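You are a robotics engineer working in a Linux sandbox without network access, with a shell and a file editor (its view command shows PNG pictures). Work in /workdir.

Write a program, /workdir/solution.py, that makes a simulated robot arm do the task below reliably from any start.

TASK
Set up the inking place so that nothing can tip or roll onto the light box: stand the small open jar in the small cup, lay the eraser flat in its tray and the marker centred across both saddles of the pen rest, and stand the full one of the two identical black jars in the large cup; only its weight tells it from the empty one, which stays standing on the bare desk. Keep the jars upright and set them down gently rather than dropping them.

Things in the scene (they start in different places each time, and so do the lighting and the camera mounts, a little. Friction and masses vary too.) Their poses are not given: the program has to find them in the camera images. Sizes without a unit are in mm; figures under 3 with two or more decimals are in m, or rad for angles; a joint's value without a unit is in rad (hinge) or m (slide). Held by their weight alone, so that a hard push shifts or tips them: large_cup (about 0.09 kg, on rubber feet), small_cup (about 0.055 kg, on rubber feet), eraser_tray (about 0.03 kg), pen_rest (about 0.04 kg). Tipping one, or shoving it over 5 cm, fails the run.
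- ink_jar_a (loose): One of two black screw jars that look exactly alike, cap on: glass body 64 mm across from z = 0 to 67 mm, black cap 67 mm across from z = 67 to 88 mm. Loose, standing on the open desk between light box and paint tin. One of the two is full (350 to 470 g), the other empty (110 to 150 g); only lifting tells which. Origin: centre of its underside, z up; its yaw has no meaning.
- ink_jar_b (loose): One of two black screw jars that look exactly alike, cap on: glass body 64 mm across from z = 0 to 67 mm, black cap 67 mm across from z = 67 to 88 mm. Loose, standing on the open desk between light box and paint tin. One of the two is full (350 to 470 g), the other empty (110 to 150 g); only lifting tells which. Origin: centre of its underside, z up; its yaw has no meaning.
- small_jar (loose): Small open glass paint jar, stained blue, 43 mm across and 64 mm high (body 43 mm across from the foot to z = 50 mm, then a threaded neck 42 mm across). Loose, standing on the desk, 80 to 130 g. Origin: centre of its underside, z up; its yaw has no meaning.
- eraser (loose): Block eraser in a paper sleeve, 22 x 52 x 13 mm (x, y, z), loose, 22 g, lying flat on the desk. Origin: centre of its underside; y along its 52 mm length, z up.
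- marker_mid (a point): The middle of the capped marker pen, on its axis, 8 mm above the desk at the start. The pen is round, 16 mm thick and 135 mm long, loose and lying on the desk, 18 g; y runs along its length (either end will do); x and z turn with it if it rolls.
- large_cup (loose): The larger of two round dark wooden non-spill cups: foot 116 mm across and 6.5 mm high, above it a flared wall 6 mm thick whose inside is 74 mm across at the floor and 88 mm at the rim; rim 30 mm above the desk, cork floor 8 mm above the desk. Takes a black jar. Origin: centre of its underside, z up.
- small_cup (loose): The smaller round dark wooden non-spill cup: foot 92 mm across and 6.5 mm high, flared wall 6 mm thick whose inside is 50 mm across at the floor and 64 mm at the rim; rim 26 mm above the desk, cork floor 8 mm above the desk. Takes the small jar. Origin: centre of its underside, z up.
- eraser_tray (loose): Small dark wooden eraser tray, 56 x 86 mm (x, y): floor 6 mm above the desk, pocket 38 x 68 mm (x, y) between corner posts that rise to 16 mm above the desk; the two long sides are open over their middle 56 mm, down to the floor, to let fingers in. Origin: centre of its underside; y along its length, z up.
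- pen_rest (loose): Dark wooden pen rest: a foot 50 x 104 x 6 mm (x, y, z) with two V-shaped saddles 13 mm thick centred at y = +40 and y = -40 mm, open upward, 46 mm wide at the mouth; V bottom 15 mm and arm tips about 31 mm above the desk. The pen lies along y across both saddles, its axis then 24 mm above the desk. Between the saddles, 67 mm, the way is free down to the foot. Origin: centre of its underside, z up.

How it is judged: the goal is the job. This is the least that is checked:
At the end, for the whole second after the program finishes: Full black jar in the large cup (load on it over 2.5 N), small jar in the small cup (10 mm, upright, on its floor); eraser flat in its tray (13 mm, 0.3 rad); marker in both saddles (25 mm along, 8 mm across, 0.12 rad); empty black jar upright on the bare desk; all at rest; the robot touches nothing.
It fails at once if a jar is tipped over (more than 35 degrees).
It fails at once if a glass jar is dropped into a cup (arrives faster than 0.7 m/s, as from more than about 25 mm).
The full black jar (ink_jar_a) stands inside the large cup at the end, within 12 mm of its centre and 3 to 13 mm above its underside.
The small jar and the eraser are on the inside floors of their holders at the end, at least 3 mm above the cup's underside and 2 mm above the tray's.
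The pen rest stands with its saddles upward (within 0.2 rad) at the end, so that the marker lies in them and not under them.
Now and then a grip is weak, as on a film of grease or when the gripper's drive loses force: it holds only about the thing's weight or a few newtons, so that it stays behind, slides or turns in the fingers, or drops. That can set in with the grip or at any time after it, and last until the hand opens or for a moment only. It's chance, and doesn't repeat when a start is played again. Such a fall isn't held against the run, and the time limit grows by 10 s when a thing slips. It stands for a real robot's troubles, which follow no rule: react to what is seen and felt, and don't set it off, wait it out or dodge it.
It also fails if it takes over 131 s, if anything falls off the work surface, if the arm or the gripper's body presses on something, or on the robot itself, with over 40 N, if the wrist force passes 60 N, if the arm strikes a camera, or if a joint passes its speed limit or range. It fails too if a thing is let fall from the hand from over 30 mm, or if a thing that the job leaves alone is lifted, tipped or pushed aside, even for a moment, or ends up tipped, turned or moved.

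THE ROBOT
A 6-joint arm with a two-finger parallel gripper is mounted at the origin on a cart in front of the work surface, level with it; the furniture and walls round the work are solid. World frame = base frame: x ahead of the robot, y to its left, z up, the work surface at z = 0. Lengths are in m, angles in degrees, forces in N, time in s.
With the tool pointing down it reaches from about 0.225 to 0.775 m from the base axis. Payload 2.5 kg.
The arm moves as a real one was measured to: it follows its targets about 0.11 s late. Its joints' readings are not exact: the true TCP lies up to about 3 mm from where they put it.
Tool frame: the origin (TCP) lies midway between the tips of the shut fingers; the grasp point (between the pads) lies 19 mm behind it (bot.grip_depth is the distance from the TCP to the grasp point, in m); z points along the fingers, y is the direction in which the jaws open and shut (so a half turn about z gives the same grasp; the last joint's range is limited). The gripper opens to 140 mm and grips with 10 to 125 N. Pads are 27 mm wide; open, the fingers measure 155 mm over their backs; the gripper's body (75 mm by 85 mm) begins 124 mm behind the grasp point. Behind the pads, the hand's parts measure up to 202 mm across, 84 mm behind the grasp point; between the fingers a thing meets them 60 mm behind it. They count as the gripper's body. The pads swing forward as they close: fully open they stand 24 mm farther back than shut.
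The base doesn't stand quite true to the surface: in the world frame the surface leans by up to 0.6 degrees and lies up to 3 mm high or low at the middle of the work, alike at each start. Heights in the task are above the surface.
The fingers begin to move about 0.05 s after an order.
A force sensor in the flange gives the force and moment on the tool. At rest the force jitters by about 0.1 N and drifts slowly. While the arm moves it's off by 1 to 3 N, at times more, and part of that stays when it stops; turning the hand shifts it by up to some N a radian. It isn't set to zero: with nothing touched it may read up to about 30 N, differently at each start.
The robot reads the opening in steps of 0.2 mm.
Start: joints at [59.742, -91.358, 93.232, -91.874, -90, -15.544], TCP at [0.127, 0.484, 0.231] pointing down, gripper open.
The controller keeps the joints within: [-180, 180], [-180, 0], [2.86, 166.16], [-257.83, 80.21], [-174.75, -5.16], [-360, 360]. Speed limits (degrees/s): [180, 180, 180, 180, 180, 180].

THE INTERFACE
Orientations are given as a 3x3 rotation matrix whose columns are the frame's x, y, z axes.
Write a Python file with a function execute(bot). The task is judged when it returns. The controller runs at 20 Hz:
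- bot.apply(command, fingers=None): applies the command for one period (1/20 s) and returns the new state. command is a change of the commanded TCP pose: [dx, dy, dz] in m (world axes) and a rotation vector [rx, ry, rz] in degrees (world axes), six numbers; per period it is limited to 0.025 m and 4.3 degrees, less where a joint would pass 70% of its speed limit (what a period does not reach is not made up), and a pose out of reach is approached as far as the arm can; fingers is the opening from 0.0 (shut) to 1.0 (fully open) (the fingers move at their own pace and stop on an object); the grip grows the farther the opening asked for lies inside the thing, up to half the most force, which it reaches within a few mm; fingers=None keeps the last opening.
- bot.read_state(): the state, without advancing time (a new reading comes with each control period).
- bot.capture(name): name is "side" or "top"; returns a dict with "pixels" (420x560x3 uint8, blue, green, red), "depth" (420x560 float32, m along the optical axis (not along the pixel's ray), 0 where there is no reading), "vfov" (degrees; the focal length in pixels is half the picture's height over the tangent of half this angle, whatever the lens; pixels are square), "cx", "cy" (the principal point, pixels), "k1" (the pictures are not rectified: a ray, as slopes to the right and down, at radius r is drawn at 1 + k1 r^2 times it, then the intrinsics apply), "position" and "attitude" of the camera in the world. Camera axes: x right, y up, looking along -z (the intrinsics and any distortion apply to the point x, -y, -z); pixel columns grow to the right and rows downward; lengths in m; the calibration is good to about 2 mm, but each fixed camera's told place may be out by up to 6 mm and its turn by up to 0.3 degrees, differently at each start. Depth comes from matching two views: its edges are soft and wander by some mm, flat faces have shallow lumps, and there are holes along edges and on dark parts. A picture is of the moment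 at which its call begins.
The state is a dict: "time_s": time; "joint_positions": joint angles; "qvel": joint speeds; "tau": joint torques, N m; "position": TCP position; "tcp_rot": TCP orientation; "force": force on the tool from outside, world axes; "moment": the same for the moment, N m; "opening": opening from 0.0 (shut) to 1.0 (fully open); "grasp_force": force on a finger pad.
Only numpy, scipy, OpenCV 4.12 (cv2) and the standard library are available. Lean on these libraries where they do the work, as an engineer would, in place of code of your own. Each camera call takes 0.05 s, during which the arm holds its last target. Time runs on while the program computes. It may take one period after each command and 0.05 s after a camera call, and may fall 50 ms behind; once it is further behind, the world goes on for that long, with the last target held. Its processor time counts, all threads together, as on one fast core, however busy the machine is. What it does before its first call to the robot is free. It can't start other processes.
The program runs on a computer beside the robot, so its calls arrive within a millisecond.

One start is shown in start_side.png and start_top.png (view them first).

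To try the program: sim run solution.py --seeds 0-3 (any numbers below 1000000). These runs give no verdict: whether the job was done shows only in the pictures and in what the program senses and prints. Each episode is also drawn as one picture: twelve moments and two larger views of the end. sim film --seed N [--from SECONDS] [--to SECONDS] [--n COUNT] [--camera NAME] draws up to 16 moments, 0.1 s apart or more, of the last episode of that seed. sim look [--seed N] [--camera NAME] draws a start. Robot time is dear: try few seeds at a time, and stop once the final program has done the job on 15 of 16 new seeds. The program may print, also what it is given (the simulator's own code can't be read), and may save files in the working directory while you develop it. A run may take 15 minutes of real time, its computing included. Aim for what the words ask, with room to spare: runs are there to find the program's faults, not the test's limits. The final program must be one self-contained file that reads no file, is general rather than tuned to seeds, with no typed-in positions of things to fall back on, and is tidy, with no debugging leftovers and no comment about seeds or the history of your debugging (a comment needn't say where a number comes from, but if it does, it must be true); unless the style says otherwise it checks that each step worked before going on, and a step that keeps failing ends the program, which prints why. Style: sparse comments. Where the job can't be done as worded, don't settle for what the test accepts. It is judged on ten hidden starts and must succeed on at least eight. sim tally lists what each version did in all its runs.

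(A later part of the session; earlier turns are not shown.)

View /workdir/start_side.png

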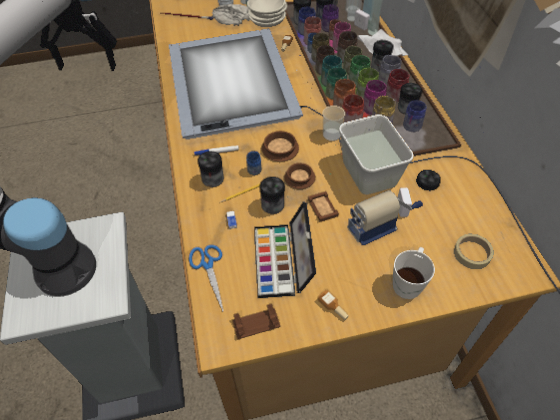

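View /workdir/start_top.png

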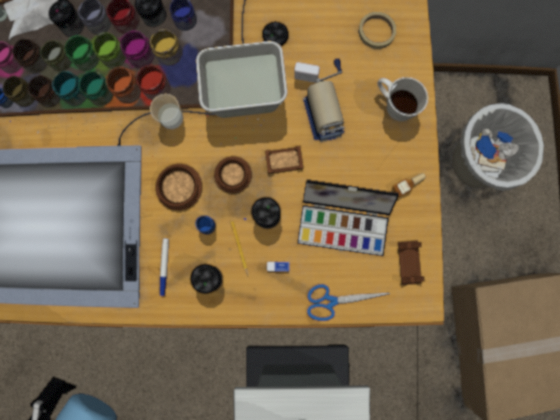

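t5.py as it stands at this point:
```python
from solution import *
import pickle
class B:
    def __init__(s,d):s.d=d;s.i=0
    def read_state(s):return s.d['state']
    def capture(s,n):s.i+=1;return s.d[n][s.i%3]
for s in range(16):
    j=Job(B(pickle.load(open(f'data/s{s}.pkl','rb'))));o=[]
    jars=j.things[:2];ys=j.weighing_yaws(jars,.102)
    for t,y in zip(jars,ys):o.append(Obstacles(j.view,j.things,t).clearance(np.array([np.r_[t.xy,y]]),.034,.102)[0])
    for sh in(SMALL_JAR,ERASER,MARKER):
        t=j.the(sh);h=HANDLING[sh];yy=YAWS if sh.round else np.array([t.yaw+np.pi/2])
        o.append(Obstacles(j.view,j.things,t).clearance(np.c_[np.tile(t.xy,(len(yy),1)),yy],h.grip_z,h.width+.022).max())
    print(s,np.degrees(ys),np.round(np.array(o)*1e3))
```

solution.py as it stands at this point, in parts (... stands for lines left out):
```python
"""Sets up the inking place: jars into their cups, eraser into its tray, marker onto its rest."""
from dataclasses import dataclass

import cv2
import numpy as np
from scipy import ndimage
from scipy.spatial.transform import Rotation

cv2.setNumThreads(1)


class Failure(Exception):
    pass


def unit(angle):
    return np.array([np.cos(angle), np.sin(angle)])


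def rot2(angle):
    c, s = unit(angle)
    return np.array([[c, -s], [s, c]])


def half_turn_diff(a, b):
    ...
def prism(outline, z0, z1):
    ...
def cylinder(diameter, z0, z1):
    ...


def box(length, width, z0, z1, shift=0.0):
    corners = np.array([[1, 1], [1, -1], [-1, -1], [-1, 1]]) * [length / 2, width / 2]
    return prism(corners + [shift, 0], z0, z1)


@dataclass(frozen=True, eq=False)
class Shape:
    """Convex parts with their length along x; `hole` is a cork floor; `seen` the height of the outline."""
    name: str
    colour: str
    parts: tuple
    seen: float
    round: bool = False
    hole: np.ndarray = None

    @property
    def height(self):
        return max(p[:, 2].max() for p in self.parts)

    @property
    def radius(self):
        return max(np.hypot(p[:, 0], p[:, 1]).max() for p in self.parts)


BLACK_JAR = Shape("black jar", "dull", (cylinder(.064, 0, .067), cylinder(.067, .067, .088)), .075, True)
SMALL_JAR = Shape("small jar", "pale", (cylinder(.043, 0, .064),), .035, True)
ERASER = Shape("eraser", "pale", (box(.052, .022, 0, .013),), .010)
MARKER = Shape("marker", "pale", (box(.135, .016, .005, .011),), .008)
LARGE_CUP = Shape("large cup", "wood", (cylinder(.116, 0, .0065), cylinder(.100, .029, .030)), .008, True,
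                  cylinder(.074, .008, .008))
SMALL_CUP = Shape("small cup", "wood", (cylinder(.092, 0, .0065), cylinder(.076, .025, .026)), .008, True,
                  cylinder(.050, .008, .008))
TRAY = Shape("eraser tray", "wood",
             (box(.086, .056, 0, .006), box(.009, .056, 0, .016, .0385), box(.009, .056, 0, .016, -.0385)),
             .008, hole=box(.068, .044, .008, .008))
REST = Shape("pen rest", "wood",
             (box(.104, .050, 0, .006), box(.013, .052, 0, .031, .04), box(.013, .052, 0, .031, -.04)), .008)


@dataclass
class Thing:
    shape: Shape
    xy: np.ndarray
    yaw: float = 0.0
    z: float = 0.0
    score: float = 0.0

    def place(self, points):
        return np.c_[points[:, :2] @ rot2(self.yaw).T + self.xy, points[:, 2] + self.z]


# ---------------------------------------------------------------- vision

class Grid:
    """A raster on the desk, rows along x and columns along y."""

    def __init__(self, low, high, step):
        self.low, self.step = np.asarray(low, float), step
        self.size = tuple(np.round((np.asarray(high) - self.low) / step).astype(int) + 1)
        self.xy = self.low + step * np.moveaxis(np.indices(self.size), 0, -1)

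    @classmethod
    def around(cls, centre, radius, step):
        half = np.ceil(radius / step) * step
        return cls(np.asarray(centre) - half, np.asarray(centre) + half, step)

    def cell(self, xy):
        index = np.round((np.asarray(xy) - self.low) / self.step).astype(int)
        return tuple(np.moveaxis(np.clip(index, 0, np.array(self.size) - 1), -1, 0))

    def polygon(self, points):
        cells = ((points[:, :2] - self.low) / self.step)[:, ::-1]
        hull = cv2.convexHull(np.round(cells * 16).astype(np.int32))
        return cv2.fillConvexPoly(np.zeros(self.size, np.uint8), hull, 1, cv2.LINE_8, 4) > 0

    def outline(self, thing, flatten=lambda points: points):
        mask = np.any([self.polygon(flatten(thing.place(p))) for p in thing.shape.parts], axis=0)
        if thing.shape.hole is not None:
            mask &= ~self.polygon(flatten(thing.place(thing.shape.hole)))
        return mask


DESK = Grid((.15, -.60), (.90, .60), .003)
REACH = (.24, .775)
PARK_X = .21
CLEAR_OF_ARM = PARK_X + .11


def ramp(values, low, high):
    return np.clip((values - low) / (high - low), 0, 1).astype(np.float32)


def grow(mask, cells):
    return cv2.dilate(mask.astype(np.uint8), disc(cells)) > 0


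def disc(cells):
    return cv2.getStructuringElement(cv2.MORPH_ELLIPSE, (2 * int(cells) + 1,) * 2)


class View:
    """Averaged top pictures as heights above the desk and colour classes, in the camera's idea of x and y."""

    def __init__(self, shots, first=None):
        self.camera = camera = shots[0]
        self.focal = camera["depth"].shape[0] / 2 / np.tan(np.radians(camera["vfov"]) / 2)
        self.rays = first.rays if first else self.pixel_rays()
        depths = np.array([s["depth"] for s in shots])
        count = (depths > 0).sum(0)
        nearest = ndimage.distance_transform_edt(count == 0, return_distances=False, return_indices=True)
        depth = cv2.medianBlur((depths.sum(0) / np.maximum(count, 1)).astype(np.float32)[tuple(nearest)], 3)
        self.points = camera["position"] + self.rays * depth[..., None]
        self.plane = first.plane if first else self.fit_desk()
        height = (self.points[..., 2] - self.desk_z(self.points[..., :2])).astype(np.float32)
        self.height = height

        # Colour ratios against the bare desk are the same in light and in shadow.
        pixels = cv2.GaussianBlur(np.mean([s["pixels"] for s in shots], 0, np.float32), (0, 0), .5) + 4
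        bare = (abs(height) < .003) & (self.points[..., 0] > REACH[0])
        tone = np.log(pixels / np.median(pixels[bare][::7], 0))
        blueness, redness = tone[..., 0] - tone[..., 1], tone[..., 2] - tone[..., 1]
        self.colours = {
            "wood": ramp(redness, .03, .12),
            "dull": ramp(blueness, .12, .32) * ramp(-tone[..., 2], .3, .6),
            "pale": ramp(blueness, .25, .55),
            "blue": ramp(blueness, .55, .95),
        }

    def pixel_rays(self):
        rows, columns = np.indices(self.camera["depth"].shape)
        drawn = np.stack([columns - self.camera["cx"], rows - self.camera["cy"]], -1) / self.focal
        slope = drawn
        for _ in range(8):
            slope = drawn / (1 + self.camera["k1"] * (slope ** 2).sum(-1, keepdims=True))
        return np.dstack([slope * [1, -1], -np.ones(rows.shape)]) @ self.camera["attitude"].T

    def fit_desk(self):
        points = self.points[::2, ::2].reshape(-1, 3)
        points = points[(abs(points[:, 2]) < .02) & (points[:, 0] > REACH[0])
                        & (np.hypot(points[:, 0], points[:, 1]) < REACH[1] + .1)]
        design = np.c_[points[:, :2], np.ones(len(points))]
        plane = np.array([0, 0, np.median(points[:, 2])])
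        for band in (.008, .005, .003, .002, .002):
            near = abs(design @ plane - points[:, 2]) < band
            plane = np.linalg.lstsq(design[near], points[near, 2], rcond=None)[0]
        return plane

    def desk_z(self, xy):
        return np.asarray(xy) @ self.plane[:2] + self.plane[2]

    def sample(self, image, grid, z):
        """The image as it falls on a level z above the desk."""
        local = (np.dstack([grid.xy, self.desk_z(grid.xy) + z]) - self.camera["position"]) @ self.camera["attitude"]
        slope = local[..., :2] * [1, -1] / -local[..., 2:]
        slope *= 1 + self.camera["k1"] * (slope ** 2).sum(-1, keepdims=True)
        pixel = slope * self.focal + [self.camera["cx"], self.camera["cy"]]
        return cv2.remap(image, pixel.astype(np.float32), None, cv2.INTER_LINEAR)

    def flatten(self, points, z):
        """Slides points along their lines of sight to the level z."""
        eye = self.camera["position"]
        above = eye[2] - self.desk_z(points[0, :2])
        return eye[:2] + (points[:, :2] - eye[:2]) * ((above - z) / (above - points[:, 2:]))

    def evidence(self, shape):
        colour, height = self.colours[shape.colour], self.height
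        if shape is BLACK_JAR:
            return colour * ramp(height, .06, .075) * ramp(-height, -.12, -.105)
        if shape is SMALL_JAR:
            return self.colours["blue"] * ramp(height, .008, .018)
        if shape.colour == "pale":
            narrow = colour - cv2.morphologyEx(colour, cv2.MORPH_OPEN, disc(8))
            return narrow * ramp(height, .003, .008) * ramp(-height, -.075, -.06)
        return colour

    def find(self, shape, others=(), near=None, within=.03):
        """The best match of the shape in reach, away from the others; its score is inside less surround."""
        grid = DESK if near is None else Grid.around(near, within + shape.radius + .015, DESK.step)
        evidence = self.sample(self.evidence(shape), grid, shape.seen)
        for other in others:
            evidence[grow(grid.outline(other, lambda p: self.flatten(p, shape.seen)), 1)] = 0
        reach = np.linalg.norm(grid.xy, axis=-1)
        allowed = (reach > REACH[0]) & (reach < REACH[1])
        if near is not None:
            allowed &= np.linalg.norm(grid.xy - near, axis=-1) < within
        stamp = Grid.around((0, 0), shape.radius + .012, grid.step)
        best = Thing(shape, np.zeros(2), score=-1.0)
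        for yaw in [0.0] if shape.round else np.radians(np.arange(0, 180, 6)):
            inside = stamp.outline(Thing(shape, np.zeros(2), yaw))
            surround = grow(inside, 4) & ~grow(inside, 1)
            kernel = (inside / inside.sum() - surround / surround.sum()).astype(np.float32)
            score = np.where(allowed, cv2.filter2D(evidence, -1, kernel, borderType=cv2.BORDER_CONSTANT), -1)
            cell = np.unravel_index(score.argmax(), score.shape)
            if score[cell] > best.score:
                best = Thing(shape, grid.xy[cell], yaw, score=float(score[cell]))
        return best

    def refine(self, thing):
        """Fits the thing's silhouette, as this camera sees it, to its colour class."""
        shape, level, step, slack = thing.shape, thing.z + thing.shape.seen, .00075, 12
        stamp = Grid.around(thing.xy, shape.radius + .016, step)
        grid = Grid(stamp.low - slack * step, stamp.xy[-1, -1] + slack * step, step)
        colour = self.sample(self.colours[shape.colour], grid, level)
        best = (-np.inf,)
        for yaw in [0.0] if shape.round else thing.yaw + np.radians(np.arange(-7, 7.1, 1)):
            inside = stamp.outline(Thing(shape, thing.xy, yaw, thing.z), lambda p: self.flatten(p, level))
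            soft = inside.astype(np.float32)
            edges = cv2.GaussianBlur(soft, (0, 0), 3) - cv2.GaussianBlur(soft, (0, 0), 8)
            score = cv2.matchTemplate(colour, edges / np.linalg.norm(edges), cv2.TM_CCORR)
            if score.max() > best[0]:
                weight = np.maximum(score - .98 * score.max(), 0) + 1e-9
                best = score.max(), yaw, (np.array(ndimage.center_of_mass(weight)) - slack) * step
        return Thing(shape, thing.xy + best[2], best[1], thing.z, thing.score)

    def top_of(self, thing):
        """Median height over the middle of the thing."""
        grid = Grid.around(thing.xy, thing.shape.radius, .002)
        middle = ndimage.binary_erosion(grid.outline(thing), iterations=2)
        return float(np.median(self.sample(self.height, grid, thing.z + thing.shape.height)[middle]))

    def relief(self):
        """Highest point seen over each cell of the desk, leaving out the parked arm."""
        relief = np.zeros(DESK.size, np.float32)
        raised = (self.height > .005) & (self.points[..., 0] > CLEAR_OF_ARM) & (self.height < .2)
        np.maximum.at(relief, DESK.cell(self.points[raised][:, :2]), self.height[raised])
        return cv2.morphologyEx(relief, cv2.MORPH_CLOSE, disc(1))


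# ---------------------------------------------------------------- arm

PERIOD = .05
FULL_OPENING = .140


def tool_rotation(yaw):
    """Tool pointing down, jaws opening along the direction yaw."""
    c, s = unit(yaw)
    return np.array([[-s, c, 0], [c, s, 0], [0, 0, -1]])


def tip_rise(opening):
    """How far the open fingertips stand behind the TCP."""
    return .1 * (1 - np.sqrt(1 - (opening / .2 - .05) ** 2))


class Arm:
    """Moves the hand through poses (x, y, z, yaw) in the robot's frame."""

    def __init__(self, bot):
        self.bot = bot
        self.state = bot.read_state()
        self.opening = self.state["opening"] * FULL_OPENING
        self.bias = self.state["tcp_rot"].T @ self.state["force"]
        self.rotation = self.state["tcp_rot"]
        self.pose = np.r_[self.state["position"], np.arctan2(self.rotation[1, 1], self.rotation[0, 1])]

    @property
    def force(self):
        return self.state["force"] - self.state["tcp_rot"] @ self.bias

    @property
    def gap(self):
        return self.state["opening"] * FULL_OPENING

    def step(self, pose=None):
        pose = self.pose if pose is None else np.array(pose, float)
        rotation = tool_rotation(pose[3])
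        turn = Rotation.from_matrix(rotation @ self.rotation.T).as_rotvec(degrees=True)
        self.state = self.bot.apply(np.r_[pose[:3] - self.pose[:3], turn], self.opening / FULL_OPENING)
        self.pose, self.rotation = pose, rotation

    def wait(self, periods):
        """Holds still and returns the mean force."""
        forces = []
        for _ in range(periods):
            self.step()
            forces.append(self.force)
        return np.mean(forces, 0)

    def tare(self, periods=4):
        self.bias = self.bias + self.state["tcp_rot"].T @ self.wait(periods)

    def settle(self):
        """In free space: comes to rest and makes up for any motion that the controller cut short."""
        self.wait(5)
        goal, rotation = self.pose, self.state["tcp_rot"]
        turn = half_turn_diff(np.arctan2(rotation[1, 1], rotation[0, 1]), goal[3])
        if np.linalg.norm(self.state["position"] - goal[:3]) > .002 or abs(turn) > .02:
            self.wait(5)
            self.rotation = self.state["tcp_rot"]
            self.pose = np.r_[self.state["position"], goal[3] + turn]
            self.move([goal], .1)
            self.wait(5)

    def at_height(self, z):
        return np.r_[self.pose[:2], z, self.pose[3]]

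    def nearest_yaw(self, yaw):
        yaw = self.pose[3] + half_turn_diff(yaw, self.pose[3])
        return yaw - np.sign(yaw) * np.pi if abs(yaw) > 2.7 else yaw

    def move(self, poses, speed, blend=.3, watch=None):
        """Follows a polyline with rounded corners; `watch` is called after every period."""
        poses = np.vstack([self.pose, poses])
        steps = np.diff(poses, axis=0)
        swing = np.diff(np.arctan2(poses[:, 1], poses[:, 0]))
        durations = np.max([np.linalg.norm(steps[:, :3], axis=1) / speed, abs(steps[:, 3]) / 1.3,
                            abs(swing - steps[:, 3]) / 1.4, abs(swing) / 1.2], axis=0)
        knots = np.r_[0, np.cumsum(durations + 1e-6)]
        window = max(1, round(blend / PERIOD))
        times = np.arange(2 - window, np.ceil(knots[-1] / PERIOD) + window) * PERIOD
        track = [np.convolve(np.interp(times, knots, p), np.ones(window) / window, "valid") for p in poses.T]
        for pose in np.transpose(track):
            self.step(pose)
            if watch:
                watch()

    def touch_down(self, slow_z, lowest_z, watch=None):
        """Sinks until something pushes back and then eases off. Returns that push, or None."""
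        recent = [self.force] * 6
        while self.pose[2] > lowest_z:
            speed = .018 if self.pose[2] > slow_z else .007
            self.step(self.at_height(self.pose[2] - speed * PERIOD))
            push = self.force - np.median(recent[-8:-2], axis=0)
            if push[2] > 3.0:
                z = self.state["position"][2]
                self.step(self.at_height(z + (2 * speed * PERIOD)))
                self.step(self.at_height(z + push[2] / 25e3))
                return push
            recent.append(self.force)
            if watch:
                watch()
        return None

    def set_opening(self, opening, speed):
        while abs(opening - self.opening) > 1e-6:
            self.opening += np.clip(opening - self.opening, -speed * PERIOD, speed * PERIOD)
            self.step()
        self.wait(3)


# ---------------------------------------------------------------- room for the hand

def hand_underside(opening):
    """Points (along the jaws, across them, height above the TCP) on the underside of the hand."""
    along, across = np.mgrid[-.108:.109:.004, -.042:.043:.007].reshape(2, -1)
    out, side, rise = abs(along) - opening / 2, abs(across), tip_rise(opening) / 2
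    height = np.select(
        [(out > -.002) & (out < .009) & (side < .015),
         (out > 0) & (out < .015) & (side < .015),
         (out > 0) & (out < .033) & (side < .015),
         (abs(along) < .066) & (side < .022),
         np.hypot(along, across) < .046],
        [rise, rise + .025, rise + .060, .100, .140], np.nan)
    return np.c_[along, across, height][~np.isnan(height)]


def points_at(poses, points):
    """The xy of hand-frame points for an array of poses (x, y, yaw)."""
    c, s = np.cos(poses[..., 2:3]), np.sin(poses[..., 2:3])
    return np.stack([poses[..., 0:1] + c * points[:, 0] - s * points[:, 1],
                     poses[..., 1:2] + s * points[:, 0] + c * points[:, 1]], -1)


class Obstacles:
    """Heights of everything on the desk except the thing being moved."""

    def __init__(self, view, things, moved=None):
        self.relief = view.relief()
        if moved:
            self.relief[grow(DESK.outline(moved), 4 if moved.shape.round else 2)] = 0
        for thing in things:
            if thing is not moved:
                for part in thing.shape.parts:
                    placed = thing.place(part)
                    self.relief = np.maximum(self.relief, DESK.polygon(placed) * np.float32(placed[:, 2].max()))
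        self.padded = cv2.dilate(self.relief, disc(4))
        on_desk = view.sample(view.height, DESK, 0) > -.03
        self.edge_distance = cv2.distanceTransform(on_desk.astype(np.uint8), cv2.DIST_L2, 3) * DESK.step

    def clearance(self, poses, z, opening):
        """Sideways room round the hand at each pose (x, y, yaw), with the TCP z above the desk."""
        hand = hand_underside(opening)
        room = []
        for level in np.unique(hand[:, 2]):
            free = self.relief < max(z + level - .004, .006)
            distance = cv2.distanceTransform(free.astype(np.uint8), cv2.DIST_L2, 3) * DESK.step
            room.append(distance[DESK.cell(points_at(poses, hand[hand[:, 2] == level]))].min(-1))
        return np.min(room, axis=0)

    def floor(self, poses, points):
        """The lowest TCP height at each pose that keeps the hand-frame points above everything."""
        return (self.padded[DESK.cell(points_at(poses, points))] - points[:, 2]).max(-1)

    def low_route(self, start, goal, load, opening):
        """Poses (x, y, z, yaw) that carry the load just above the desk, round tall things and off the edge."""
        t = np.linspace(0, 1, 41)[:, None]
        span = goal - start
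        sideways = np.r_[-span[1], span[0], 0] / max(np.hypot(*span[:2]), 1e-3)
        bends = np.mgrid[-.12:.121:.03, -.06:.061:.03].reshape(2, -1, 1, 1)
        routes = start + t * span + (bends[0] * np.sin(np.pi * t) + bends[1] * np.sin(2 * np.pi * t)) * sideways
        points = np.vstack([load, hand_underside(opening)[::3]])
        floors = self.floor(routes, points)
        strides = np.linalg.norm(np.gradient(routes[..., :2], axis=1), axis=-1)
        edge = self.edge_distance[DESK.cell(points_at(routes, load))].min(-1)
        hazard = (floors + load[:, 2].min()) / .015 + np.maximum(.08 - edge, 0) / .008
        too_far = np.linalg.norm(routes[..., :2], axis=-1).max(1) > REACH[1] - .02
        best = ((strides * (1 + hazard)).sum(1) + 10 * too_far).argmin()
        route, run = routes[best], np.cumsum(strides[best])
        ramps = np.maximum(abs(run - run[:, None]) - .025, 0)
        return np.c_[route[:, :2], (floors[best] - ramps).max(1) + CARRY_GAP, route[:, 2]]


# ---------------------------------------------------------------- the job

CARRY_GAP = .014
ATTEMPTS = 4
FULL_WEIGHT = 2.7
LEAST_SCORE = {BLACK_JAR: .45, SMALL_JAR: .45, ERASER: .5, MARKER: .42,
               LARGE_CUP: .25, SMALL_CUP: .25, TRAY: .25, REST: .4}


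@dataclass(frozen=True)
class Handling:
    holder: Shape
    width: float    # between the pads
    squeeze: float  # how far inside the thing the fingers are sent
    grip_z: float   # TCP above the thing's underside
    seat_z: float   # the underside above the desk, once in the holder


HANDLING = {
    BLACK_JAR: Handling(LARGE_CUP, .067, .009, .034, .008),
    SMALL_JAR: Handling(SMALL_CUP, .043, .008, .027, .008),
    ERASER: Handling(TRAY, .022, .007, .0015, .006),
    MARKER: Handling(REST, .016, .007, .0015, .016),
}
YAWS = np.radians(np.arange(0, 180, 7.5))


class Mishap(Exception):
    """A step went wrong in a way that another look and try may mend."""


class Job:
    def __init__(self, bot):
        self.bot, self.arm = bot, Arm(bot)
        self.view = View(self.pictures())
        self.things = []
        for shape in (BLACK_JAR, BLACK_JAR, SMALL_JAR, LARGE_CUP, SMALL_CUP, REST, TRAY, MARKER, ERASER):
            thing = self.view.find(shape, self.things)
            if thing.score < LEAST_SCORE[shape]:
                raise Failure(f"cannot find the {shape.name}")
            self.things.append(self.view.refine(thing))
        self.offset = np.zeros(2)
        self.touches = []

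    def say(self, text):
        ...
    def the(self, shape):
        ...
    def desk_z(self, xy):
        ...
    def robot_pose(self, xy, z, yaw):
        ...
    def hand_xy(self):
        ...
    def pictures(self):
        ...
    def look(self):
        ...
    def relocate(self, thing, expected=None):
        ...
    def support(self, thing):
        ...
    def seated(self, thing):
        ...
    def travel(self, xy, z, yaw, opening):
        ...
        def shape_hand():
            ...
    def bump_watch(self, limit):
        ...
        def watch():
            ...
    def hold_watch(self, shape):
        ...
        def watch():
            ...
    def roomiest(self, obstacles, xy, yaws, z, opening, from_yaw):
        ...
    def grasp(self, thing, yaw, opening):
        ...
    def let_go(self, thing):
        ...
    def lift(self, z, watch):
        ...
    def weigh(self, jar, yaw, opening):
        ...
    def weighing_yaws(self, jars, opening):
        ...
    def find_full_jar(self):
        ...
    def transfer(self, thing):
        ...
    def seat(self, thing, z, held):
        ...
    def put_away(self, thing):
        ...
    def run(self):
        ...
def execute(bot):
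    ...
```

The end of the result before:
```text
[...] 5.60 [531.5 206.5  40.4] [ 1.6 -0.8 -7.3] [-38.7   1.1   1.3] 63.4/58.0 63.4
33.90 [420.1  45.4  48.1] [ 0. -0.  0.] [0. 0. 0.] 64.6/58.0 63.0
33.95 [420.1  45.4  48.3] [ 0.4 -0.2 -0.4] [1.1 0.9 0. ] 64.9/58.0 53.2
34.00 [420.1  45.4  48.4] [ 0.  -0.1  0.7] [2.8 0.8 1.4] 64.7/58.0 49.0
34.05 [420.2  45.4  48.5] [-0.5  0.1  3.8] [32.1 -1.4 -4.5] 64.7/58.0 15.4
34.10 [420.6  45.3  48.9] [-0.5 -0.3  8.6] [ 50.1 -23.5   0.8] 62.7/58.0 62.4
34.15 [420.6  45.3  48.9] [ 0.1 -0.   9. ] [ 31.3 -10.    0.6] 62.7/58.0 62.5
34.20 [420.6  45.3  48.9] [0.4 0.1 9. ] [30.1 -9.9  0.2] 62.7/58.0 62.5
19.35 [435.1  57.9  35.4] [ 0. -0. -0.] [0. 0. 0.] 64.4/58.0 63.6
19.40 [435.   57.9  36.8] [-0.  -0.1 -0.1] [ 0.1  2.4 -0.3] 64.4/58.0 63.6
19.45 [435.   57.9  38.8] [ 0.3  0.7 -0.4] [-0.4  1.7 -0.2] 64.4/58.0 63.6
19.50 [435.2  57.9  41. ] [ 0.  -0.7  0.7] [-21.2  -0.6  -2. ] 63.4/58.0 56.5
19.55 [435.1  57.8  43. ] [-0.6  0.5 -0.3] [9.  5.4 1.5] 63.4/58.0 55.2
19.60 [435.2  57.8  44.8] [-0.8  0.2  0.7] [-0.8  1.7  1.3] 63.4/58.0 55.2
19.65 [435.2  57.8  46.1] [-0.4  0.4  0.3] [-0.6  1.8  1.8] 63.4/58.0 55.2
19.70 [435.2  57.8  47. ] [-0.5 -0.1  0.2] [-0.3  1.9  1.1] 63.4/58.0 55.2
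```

```bash
cd /workdir; python3 - <<'E'
s=open('solution.py').read()
s=s.replace("from dataclasses import dataclass\n","from dataclasses import dataclass\nfrom functools import cached_property\n")
s=s.replace('''class Failure(Exception):
    pass
''','''class Failure(Exception):
    """The job cannot go on."""


class Mishap(Exception):
    """A step went wrong in a way that another try may mend."""
''')
s=s.replace("@dataclass\nclass Thing","@dataclass(eq=False)\nclass Thing")
s=s.replace('''        self.colours = {''','''        self.unlike_desk = abs(blueness) > .35
        self.colours = {''')
a=s.index("    def top_of");b=s.index("# ---------------------------------------------------------------- arm")
s=s[:a]+'''    def top_of(self, thing):
        """Median height over the middle of the thing."""
        grid = Grid.around(thing.xy, thing.shape.radius, .002)
        middle = ndimage.binary_erosion(grid.outline(thing), iterations=2)
        return float(np.median(self.sample(self.height, grid, thing.z + thing.shape.height)[middle]))

    def opens_upward(self, jar):
        grid = Grid.around(jar.xy, jar.shape.radius, .002)
        height = self.sample(self.height, grid, jar.z + jar.shape.seen)
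        radius = np.linalg.norm(grid.xy - jar.xy, axis=-1) / jar.shape.radius
        return np.median(height[radius < .35]) < np.median(height[(radius > .65) & (radius < 1)])

    @cached_property
    def relief(self):
        """Highest point over each cell of the desk, without the parked arm. Thin things show by their colour."""
        height = np.where(self.unlike_desk & (self.height > .002), np.maximum(self.height, .008), self.height)
        raised = (height > .0065) & (height < .2) & (self.points[..., 0] > CLEAR_OF_ARM)
        relief = np.zeros(DESK.size, np.float32)
        np.maximum.at(relief, DESK.cell(self.points[raised][:, :2]), height[raised])
        return cv2.morphologyEx(relief, cv2.MORPH_CLOSE, disc(1))

    @cached_property
    def edge_distance(self):
        return distance_to(self.sample(self.height, DESK, 0) < -.03)


'''+s[b:]
s=s.replace('''class View:''','''def distance_to(mask):
    return cv2.distanceTransform((~mask).astype(np.uint8), cv2.DIST_L2, 3) * DESK.step


class View:''')
s=s.replace('''    def set_opening(self''','''    def halt(self):
        """Stops where the hand is now, short of the target it was following."""
        self.move([np.r_[self.state["position"], self.pose[3]]], .4, blend=0)
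        self.wait(3)

    def set_opening(self''')
s=s.replace('''    def step(self, pose=None):''','''    @property
    def holds_something(self):
        return self.gap > self.opening + .001

    def step(self, pose=None):''')
a=s.index("class Obstacles:")
s=s[:a]+'''@dataclass
class Route:
    poses: np.ndarray     # x, y, z above the desk, yaw
    bare: np.ndarray      # where the load could be set down
    hazard: float


class Obstacles:
    """Heights of everything on the desk except the thing being moved."""

    def __init__(self, view, things, moved=None):
        self.edge_distance = view.edge_distance
        self.relief = view.relief.copy()
        if moved:
            self.relief[grow(DESK.outline(moved), 5 if moved.shape.round else 2)] = 0
        for thing in things:
            if thing is not moved:
                for part in map(thing.place, thing.shape.parts):
                    self.relief = np.maximum(self.relief, DESK.polygon(part) * np.float32(part[:, 2].max()))
        self.padded = cv2.dilate(self.relief, disc(3))

    def clearance(self, xy, yaws, z, opening):
        """Sideways room round the hand for each yaw, with the TCP z above the desk."""
        hand, poses = hand_underside(opening), np.c_[np.tile(xy, (len(yaws), 1)), yaws]
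        room = []
        for level in np.unique(hand[:, 2]):
            distance = distance_to(self.relief > max(z + level - .004, .006))
            room.append(distance[DESK.cell(points_at(poses, hand[hand[:, 2] == level]))].min(-1))
        return np.min(room, axis=0)

    def roomiest(self, xy, yaws, z, width, from_yaw):
        """Yaw, opening and room of the best way to put the hand round a thing; prefers little turning."""
        openings = width + np.array([.022, .016, .011])
        room = np.array([self.clearance(xy, yaws, z, opening) for opening in openings])
        merit = (np.minimum(room, .022) + np.minimum(room, .006) + .7 * openings[:, None]
                 - .003 * abs(half_turn_diff(yaws, from_yaw)))
        row, column = np.unravel_index(merit.argmax(), merit.shape)
        return yaws[column], openings[row], room[row, column]

    def floor(self, poses, points):
        """The lowest TCP height at each pose (x, y, yaw) that keeps the hand-frame points above everything."""
        return (self.padded[DESK.cell(points_at(poses, points))] - points[:, 2]).max(-1)

    def low_route(self, start, goal, shape):
        """The way to carry a thing on which a slip does least harm: low, over bare desk, off the edge."""
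        how = HANDLING[shape]
        t = np.linspace(0, 1, 41)[:, None]
        span = goal - start
        sideways = np.r_[-span[1], span[0], 0] / max(np.hypot(*span[:2]), 1e-3)
        plateau = np.minimum(4 * np.minimum(t, 1 - t), 1) * [0, 0, np.pi / 2]
        bow, wave, twist = np.mgrid[-.15:.151:.025, -.06:.061:.03, -1:2].reshape(3, -1, 1, 1)
        routes = start + t * span + (bow * np.sin(np.pi * t) + wave * np.sin(2 * np.pi * t)) * sideways
        routes += twist * plateau
        routes = routes[(abs(routes[..., 2]).max(1) < 3.3)
                        & (np.linalg.norm(routes[:, 1:-1, :2], axis=-1).max(1) < REACH[1])].astype(np.float32)

        stamp = Grid.around((0, 0), shape.radius, .008)
        load = stamp.xy[stamp.outline(Thing(shape, np.zeros(2), np.pi / 2))].astype(np.float32)
        below = DESK.cell(points_at(routes, load))
        under, edge = self.padded[below].max(-1), self.edge_distance[below].min(-1)
        hand = hand_underside(how.width)[::3].astype(np.float32)
        floors = np.maximum(under + how.grip_z, self.floor(routes, hand))

        steps = np.gradient(routes, axis=1)
        strides = np.linalg.norm(steps[..., :2], axis=-1)
        hazard = strides * (2 * (under > 0) + (floors - how.grip_z) / .015 + np.maximum(.08 - edge, 0) / .008)
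        if shape is MARKER:  # carried broadside, it would roll away if it fell
            hazard += 3 * abs(steps[..., 0] * np.cos(routes[..., 2]) + steps[..., 1] * np.sin(routes[..., 2]))
        best = (hazard + strides + .1 * abs(steps[..., 2])).sum(1).argmin()

        route, run = routes[best], np.cumsum(strides[best])
        heights = (floors[best] - np.maximum(abs(run - run[:, None]) - .025, 0)).max(1) + CARRY_GAP
        bare = (floors[best] < how.grip_z + .004) & (edge[best] > .04)
        return Route(np.c_[route[:, :2], heights, route[:, 2]], bare, hazard[best].sum())


# ---------------------------------------------------------------- the job

@dataclass
class Plan:
    thing: Thing
    opening: float
    route: Route
    risk: float


class Job:
    """Things are kept in the camera's x and y, with heights above the desk."""

    def __init__(self, bot):
        self.bot, self.arm = bot, Arm(bot)
        self.view = View(self.pictures())
        self.things = []
        for shape in (BLACK_JAR, BLACK_JAR, SMALL_JAR, LARGE_CUP, SMALL_CUP, REST, TRAY, MARKER, ERASER):
            thing = self.view.find(shape, self.things)
            if thing.score < LEAST_SCORE[shape]:
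                raise Failure(f"cannot find the {shape.name}")
            self.things.append(self.view.refine(thing))
        self.offset = np.zeros(2)
        self.centrings = []
        self.touches = []

    def say(self, text):
        print(f"{self.arm.state['time_s']:5.1f} s: {text}")

    def the(self, shape):
        return next(thing for thing in self.things if thing.shape is shape)

    def holder_of(self, thing):
        return self.the(HANDLING[thing.shape].holder)

    # From the camera's frame to the robot's

    def desk_z(self, xy):
        """The desk's height: the slope that the camera sees, levelled by touches."""
        if not self.touches:
            return self.view.desk_z(xy) - self.view.desk_z(np.mean([t.xy for t in self.things], 0))
        errors = [z - self.view.desk_z(at) for at, z in self.touches]
        weights = [1 / (np.sum((at - xy) ** 2) + .001) for at, _ in self.touches]
        return self.view.desk_z(xy) + np.average(errors, weights=weights)

    def calibrate(self, thing, release):
        """A thing let go stands midway between the jaws, which gives the camera's offset along them."""
        axis = unit(release[3])
        self.centrings.append(np.r_[axis, axis @ (release[:2] - thing.xy)])
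        rows = np.vstack(self.centrings + [.15 * np.eye(2, 3)])
        self.offset = np.linalg.lstsq(rows[:, :2], rows[:, 2], rcond=None)[0]

    def robot_pose(self, xy, z, yaw):
        return np.r_[xy + self.offset, self.desk_z(xy) + z, yaw]

    @property
    def hand_xy(self):
        return self.arm.pose[:2] - self.offset

    # Looking

    def pictures(self):
        return [self.bot.capture("top") for _ in range(4)]

    def look(self):
        """Parks the arm out of the camera's way and finds everything again."""
        park = np.array([PARK_X, .24 if self.arm.pose[1] > -.1 else -.26])
        self.rise_and_cross(park, self.arm.pose[3], self.arm.opening)
        self.view = View(self.pictures(), self.view)
        for thing in sorted(self.things, key=lambda t: t.shape in HANDLING):
            self.relocate(thing)

    def relocate(self, thing):
        shape, view = thing.shape, self.view
        others = [t for t in self.things if t is not thing and (t.shape in HANDLING) == (shape in HANDLING)]
        found = view.find(shape, others, near=thing.xy)
        if found.score < .8 * thing.score:
            anywhere = view.find(shape, others)
            if anywhere.score > found.score + .05:
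                found = anywhere
        if found.score < LEAST_SCORE[shape]:
            raise Failure(f"the {shape.name} is out of sight or has fallen over")
        if shape in HANDLING:
            found.z = self.support(found)
        found = view.refine(found)
        thing.xy, thing.yaw, thing.z, thing.score = found.xy, found.yaw, found.z, found.score
        if shape is SMALL_JAR and not view.opens_upward(thing):
            raise Failure("the small jar has fallen over")

    def support(self, thing):
        """Height of the thing's underside above the desk."""
        if thing.shape.round:
            in_cup = np.linalg.norm(thing.xy - self.holder_of(thing).xy) < .025
            return HANDLING[thing.shape].seat_z if in_cup else 0.0
        raised = self.view.top_of(thing) - .012
        return raised if raised > .0035 else 0.0

    def seated(self, thing):
        shape, holder = thing.shape, self.holder_of(thing)
        along, across = (thing.xy - holder.xy) @ rot2(holder.yaw)
        turn = half_turn_diff(thing.yaw, holder.yaw)
        top = self.view.top_of(thing)
        if shape is BLACK_JAR:
            return np.hypot(along, across) < .008 and top < .101
        if shape is SMALL_JAR:
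            return np.hypot(along, across) < .0065
        if shape is ERASER:
            return np.hypot(along, across) < .009 and abs(turn) < .2 and top < .0225
        return abs(along) < .010 and abs(across) < .005 and abs(turn) < .08 and .021 < top < .035

    # The empty hand

    def rise_and_cross(self, xy, yaw, opening):
        arm = self.arm
        line = np.linspace(np.r_[self.hand_xy, arm.pose[3]], np.r_[xy, yaw], 40)
        footprint = hand_underside(max(opening, arm.opening)) * [1, 1, 0]
        above = self.robot_pose(xy, max(Obstacles(self.view, self.things).floor(line, footprint).max() + .05, .13), yaw)

        def shape_hand():
            if arm.state["position"][2] > above[2] - .035:
                arm.opening = opening

        arm.move([arm.at_height(max(above[2], arm.pose[2])), above], .38, watch=shape_hand)
        arm.settle()

    def reach(self, thing, yaw, opening):
        """Puts the open fingers round the thing. For a low one they feel for the desk."""
        arm, grip_z = self.arm, HANDLING[thing.shape].grip_z
        self.rise_and_cross(thing.xy, yaw, opening)
        level = self.desk_z(thing.xy) + thing.z
        doubt = .004 if self.touches else .008
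        arm.move([arm.at_height(level + (grip_z if thing.shape.round else doubt + .002))], .2, watch=self.bump_watch())
        arm.wait(4)
        if thing.shape.round:
            return
        if arm.touch_down(np.inf, level if thing.z else level - doubt - .003) is not None:
            touched = arm.pose[2] + tip_rise(opening)
            if not thing.z and abs(touched - level) < doubt:
                self.touches.append((thing.xy, touched))
            arm.move([arm.at_height(touched + grip_z)], .02, blend=.1)

    def bump_watch(self):
        arm, before = self.arm, self.arm.force

        def watch():
            if np.linalg.norm(arm.force - before) > 12:
                arm.halt()
                raise Mishap("the hand bumped into something")
        return watch

    # Holding

    def grip(self, thing):
        """Closes on the thing and returns a watch that tells when it moves in the fingers."""
        arm, name, how = self.arm, thing.shape.name, HANDLING[thing.shape]
        arm.tare()
        arm.set_opening(how.width - .003, .06)
        felt = arm.gap
        arm.set_opening(how.width - how.squeeze, .04)
        if abs(felt - how.width) > .005 or not arm.holds_something:
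            raise Mishap(f"the fingers missed the {name}")
        if arm.state["grasp_force"] < 20:
            raise Mishap(f"the grip on the {name} is weak")
        gap, pressure = arm.gap, arm.state["grasp_force"]

        def watch():
            if abs(arm.gap - gap) > .0007 or arm.state["grasp_force"] < pressure - 8:
                raise Mishap(f"the {name} slipped in the fingers")
            if np.hypot(*arm.force[:2]) > 12:
                raise Mishap(f"the {name} ran into something")
        return watch

    def let_go(self, thing):
        width = HANDLING[thing.shape].width
        self.arm.set_opening(width + .004, .04)
        self.arm.set_opening(width + (.018 if thing.shape.round else .011), .12)

    def lift(self, z, watch):
        """Raises the load to the height z and returns its weight."""
        arm = self.arm
        arm.move([arm.at_height(z)], .05, blend=.25, watch=watch)
        arm.wait(3, watch)
        return -arm.wait(5, watch)[2]

    def set_down(self, z, in_cup=False):
        """Lowers the load until it stands, expected at the TCP height z. Returns how much higher it stood."""
        arm, last = self.arm, np.inf
        for _ in range(6):
            push = arm.touch_down(z + .004, z - .005, lambda: not arm.holds_something)
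            high = arm.pose[2] - z
            if push is None or high < .0025:
                break
            if in_cup and np.hypot(*push[:2]) > .45 * push[2]:  # on the flared wall: give way to it
                arm.move([arm.pose + np.r_[.002 * push[:2] / np.hypot(*push[:2]), .001, 0]], .02, blend=.1)
            elif last - high < .001:
                break
            else:
                arm.move([arm.at_height(arm.pose[2] + .001)], .02, blend=.1)
            last = high
            arm.wait(3)
        return arm.pose[2] - z

    # Telling the jars apart

    def weigh(self, jar):
        arm, z = self.arm, self.arm.pose[2]
        for _ in range(ATTEMPTS):
            try:
                weight = self.lift(z + .007, self.grip(jar))
                if abs(self.set_down(z)) < .0025:
                    self.say(f"a black jar weighs {weight:.1f} N")
                    return weight
                self.say("the black jar slid while being weighed")
            except Mishap as mishap:
                self.say(mishap)
                if arm.pose[2] > z:
                    arm.halt()
                    self.set_down(z)
            finally:
                self.let_go(jar)
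            arm.move([arm.at_height(z)], .05)
            arm.wait(3)
        raise Failure("cannot hold a black jar well enough to weigh it")

    def weighing_yaws(self, jars, opening):
        """Roomy grips that are nearly square to each other, so that together they give the whole offset."""
        z = HANDLING[BLACK_JAR].grip_z
        first, second = (np.minimum(Obstacles(self.view, self.things, jar).clearance(jar.xy, YAWS, z, opening), .025)
                         for jar in jars)
        merit = (first[:, None] + second + .03 * abs(np.sin(YAWS[:, None] - YAWS))
                 - .001 * abs(half_turn_diff(YAWS, self.arm.pose[3]))[:, None])
        return YAWS[list(np.unravel_index(merit.argmax(), merit.shape))]

    def find_full_jar(self):
        jars = sorted((t for t in self.things if t.shape is BLACK_JAR), key=lambda t: -t.xy[1])
        opening = HANDLING[BLACK_JAR].width + .035
        for _ in range(ATTEMPTS):
            weights, releases = [], []
            try:
                for jar, yaw in zip(jars, self.weighing_yaws(jars, opening)):
                    self.reach(jar, self.arm.nearest_yaw(yaw), opening)
                    weights.append(self.weigh(jar))
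                    releases.append(self.arm.pose)
            except Mishap as mishap:
                self.say(mishap)
            self.look()
            for jar, release in zip(jars, releases):
                self.calibrate(jar, release)
            if len(weights) == 2 and max(weights) > FULL_WEIGHT and np.ptp(weights) > 1.0:
                return jars[int(np.argmax(weights))]
        raise Failure("cannot tell the full jar from the empty one")

    # Putting things away

    def plan(self, thing):
        arm, how, holder = self.arm, HANDLING[thing.shape], self.holder_of(thing)
        obstacles = Obstacles(self.view, self.things, thing)

        def yaws(of):
            return YAWS if thing.shape.round else np.array([of.yaw + np.pi / 2])

        pick, opening, room = obstacles.roomiest(thing.xy, yaws(thing), thing.z + how.grip_z, how.width, arm.pose[3])
        pick = nearest_yaw(pick, arm.pose[3])
        drop = obstacles.roomiest(holder.xy, yaws(holder), how.seat_z + how.grip_z + .004, how.width, pick)[0]
        route = obstacles.low_route(np.r_[thing.xy, pick], np.r_[holder.xy, nearest_yaw(drop, pick)], thing.shape)
        return Plan(thing, opening, route, route.hazard + 200 * max(.012 - room, 0))

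    def transfer(self, plan):
        """Takes the thing to its holder, or after a slip to the nearest safe place, and lets go of it there."""
        arm, thing, how = self.arm, plan.thing, HANDLING[plan.thing.shape]
        poses = np.array([self.robot_pose(p[:2], p[2], p[3]) for p in plan.route.poses])
        self.reach(thing, poses[0, 3], plan.opening)
        grip_z = arm.pose[2] - self.desk_z(thing.xy) - thing.z if thing.shape.round else how.grip_z
        rests = np.array([self.desk_z(p[:2]) + grip_z for p in plan.route.poses])
        rests[0], rests[-1] = arm.pose[2], rests[-1] + how.seat_z
        stop = len(poses) - 1
        try:
            watch = self.grip(thing)
            weight = self.lift(max(poses[0, 2], arm.pose[2] + .01), watch)
            if thing.shape is BLACK_JAR and weight < FULL_WEIGHT:
                raise Mishap("the full jar did not come up with the hand")
            arm.move(poses[1:], .16, blend=.4, watch=watch)
            arm.wait(3)
        except Mishap as mishap:
            self.say(mishap)
            arm.halt()
            stop = self.take_refuge(poses, plan.route.bare)
        if arm.holds_something and arm.pose[2] > rests[stop] + .001:
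            high = self.set_down(rests[stop], in_cup=thing.shape.round and stop == len(poses) - 1)
            print("   down", stop, round(high * 1e3, 1))
        self.let_go(thing)
        thing.xy = self.hand_xy

    def take_refuge(self, poses, bare):
        """Carries a slipping load to the route's nearest end or bare spot, and returns its index."""
        arm = self.arm
        here = np.linalg.norm(poses[:, :2] - arm.pose[:2], axis=1).argmin()
        if not arm.holds_something or here == 0 or (bare[here] and here < len(poses) - 1):
            return here
        safe = np.r_[0, np.flatnonzero(bare), len(poses) - 1]
        stop = safe[abs(safe - here).argmin()]
        way = poses[np.linspace(here, stop, abs(stop - here) + 1).round().astype(int)]
        if stop != here:
            way = way + [0, 0, CARRY_GAP, 0]
        arm.move(way, .1)
        arm.wait(3)
        return stop

    def run(self):
        full = self.find_full_jar()
        tries = dict.fromkeys([full, self.the(SMALL_JAR), self.the(ERASER), self.the(MARKER)], 0)
        while pending := [thing for thing in tries if not self.seated(thing)]:
            plan = min(map(self.plan, pending), key=lambda p: p.risk)
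            thing, holder = plan.thing, self.holder_of(plan.thing)
            if tries[thing] == ATTEMPTS:
                raise Failure(f"cannot get the {thing.shape.name} into the {holder.shape.name}")
            tries[thing] += 1
            try:
                self.transfer(plan)
            except Mishap as mishap:
                self.say(mishap)
            release = self.arm.pose
            self.look()
            if self.seated(thing):
                self.say(f"the {thing.shape.name} is in the {holder.shape.name}, "
                         f"{np.linalg.norm(thing.xy - holder.xy) * 1e3:.1f} mm from its middle")
                if thing.shape is not MARKER:
                    self.calibrate(thing, release)
        self.say("done")


def execute(bot):
    try:
        Job(bot).run()
    except Failure as failure:
        print(f"Stopped: {failure}")
'''
s=s.replace('''

@dataclass(eq=False)
class Thing''','''
LEAST_SCORE = {BLACK_JAR: .45, SMALL_JAR: .45, ERASER: .5, MARKER: .42,
               LARGE_CUP: .25, SMALL_CUP: .25, TRAY: .25, REST: .35}


@dataclass(frozen=True)
class Handling:
    holder: Shape
    width: float    # between the pads
    squeeze: float  # how far inside the thing the fingers are sent
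    grip_z: float   # TCP above the thing's underside
    seat_z: float   # the underside above the desk, once in the holder


HANDLING = {
    BLACK_JAR: Handling(LARGE_CUP, .067, .009, .034, .008),
    SMALL_JAR: Handling(SMALL_CUP, .043, .008, .027, .008),
    ERASER: Handling(TRAY, .022, .007, .0015, .006),
    MARKER: Handling(REST, .016, .007, .0015, .016),
}
FULL_WEIGHT = 2.7
CARRY_GAP = .014
ATTEMPTS = 4
YAWS = np.radians(np.arange(0, 180, 7.5))


@dataclass(eq=False)
class Thing''')
s=s.replace('''    def nearest_yaw(self, yaw):
        yaw = self.pose[3] + half_turn_diff(yaw, self.pose[3])
        return yaw - np.sign(yaw) * np.pi if abs(yaw) > 2.7 else yaw

''','')
s=s.replace('''def tip_rise(''','''def nearest_yaw(yaw, to):
    """The equivalent jaw direction that needs the least turning and stays within the wrist's range."""
    yaw = to + half_turn_diff(yaw, to)
    return yaw - np.sign(yaw) * np.pi if abs(yaw) > 2.7 else yaw


def tip_rise(''')
s=s.replace("self.arm.nearest_yaw(yaw)","nearest_yaw(yaw, self.arm.pose[3])")
s=s.replace('''    def wait(self, periods):''','''    def wait(self, periods, watch=None):''').replace('''            forces.append(self.force)
''','''            forces.append(self.force)
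            if watch:
                watch()
''')
s=s.replace('''lowest_z, watch=None):''','''lowest_z, give_up=lambda: False):''').replace("while self.pose[2] > lowest_z:","while self.pose[2] > lowest_z and not give_up():").replace('''            recent.append(self.force)
            if watch:
                watch()
''','''            recent.append(self.force)
''').replace("z + (2 * speed * PERIOD)","z + 2 * speed * PERIOD")
open('solution.py','w').write(s)
E
cat > t5.py <<'E'
from solution import *
import pickle,time,sys
class B:
    def __init__(s,d):s.d=d;s.i=0
    def read_state(s):return s.d['state']
    def capture(s,n):s.i+=1;return s.d[n][s.i%3]
ims=[]
for s in range(16):
    j=Job(B(pickle.load(open(f'data/s{s}.pkl','rb'))));t=time.process_time()
    for th in j.things:j.relocate(th)
    t1=time.process_time()
    ps=[j.plan(j.things[i]) for i in(0,1,2,7,8)]
    print(s,'%.2f %.2f'%(t1-t,time.process_time()-t1),[(round(float(p.risk),2),round(p.opening*1e3),round(p.route.poses[:,2].max()*1e3)) for p in ps],[t.z for t in j.things if t.z])
    if s<6:
        r=Obstacles(j.view,j.things).relief;im=cv2.applyColorMap(np.clip(np.sqrt(r/.13)*255,0,255).astype('u1'),cv2.COLORMAP_TURBO);im=cv2.resize(im,None,fx=3,fy=3,interpolation=0)
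        px=lambda xy:tuple(int(v) for v in ((xy-DESK.low)/.001)[::-1])
        for p,c in zip(ps,[(255,255,255),(200,200,200),(255,100,0),(0,255,255),(255,0,255)]):
            for q,b in zip(p.route.poses,p.route.bare):
                d=unit(q[3]+np.pi/2)*(.067 if p.thing.shape is MARKER else .004)
                cv2.line(im,px(q[:2]-d),px(q[:2]+d),c,2 if b else 1)
        ims.append(im[::-1,::-1][100:620,170:1020])
cv2.imwrite('o1.png',np.vstack([np.hstack(ims[i:i+2]) for i in(0,2,4)]))
E
OMP_NUM_THREADS=1 python3 t5.py
```

View /workdir/o1.png

```text
0 0.24 0.30 [(0.85, 89, 78), (0.89, 89, 78), (0.3, 65, 67), (2.78, 38, 77), (0.16, 44, 32)] []
1 0.23 0.28 [(0.58, 89, 78), (0.91, 89, 78), (0.73, 65, 67), (3.06, 38, 105), (0.15, 44, 32)] []
2 0.24 0.27 [(0.69, 89, 78), (0.86, 89, 131), (0.29, 65, 67), (3.22, 38, 104), (0.56, 44, 34)] []
3 0.24 0.28 [(0.6, 89, 80), (0.93, 89, 132), (0.47, 65, 67), (3.31, 38, 80), (0.78, 44, 42)] []
4 0.24 0.29 [(1.15, 89, 103), (0.61, 89, 78), (0.29, 65, 67), (2.95, 38, 105), (0.77, 44, 80)] []
5 0.24 0.28 [(0.49, 89, 78), (1.12, 89, 112), (0.29, 65, 67), (2.6, 38, 80), (0.76, 44, 79)] []
6 0.24 0.26 [(0.73, 89, 112), (0.77, 89, 117), (0.29, 65, 67), (2.84, 38, 104), (0.51, 44, 46)] []
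7 0.23 0.26 [(0.46, 89, 78), (0.92, 89, 78), (0.67, 65, 67), (2.95, 38, 104), (0.15, 44, 32)] []
8 0.23 0.26 [(0.66, 89, 78), (1.06, 89, 112), (0.29, 65, 67), (3.12, 38, 104), (0.62, 44, 64)] []
9 0.23 0.27 [(0.9, 89, 78), (0.84, 89, 78), (0.29, 65, 67), (3.02, 38, 80), (0.2, 38, 32)] []
10 0.23 0.28 [(0.43, 89, 78), (0.86, 89, 78), (0.41, 65, 67), (3.24, 38, 104), (0.16, 44, 32)] []
11 0.23 0.27 [(0.46, 89, 78), (1.11, 89, 89), (0.55, 65, 67), (2.91, 38, 105), (0.19, 44, 32)] []
12 0.23 0.27 [(0.43, 89, 78), (1.0, 89, 112), (0.3, 65, 67), (2.47, 38, 104), (0.72, 44, 80)] []
13 0.25 0.31 [(0.68, 89, 78), (0.74, 89, 78), (0.4, 65, 67), (2.81, 38, 80), (0.43, 44, 32)] []
14 0.25 0.28 [(0.49, 89, 78), (0.94, 89, 78), (0.71, 65, 67), (3.18, 38, 104), (0.16, 44, 33)] []
15 0.24 0.28 [(0.54, 89, 78), (0.68, 89, 78), (0.29, 65, 67), (3.03, 38, 104), (0.16, 44, 32)] []
```

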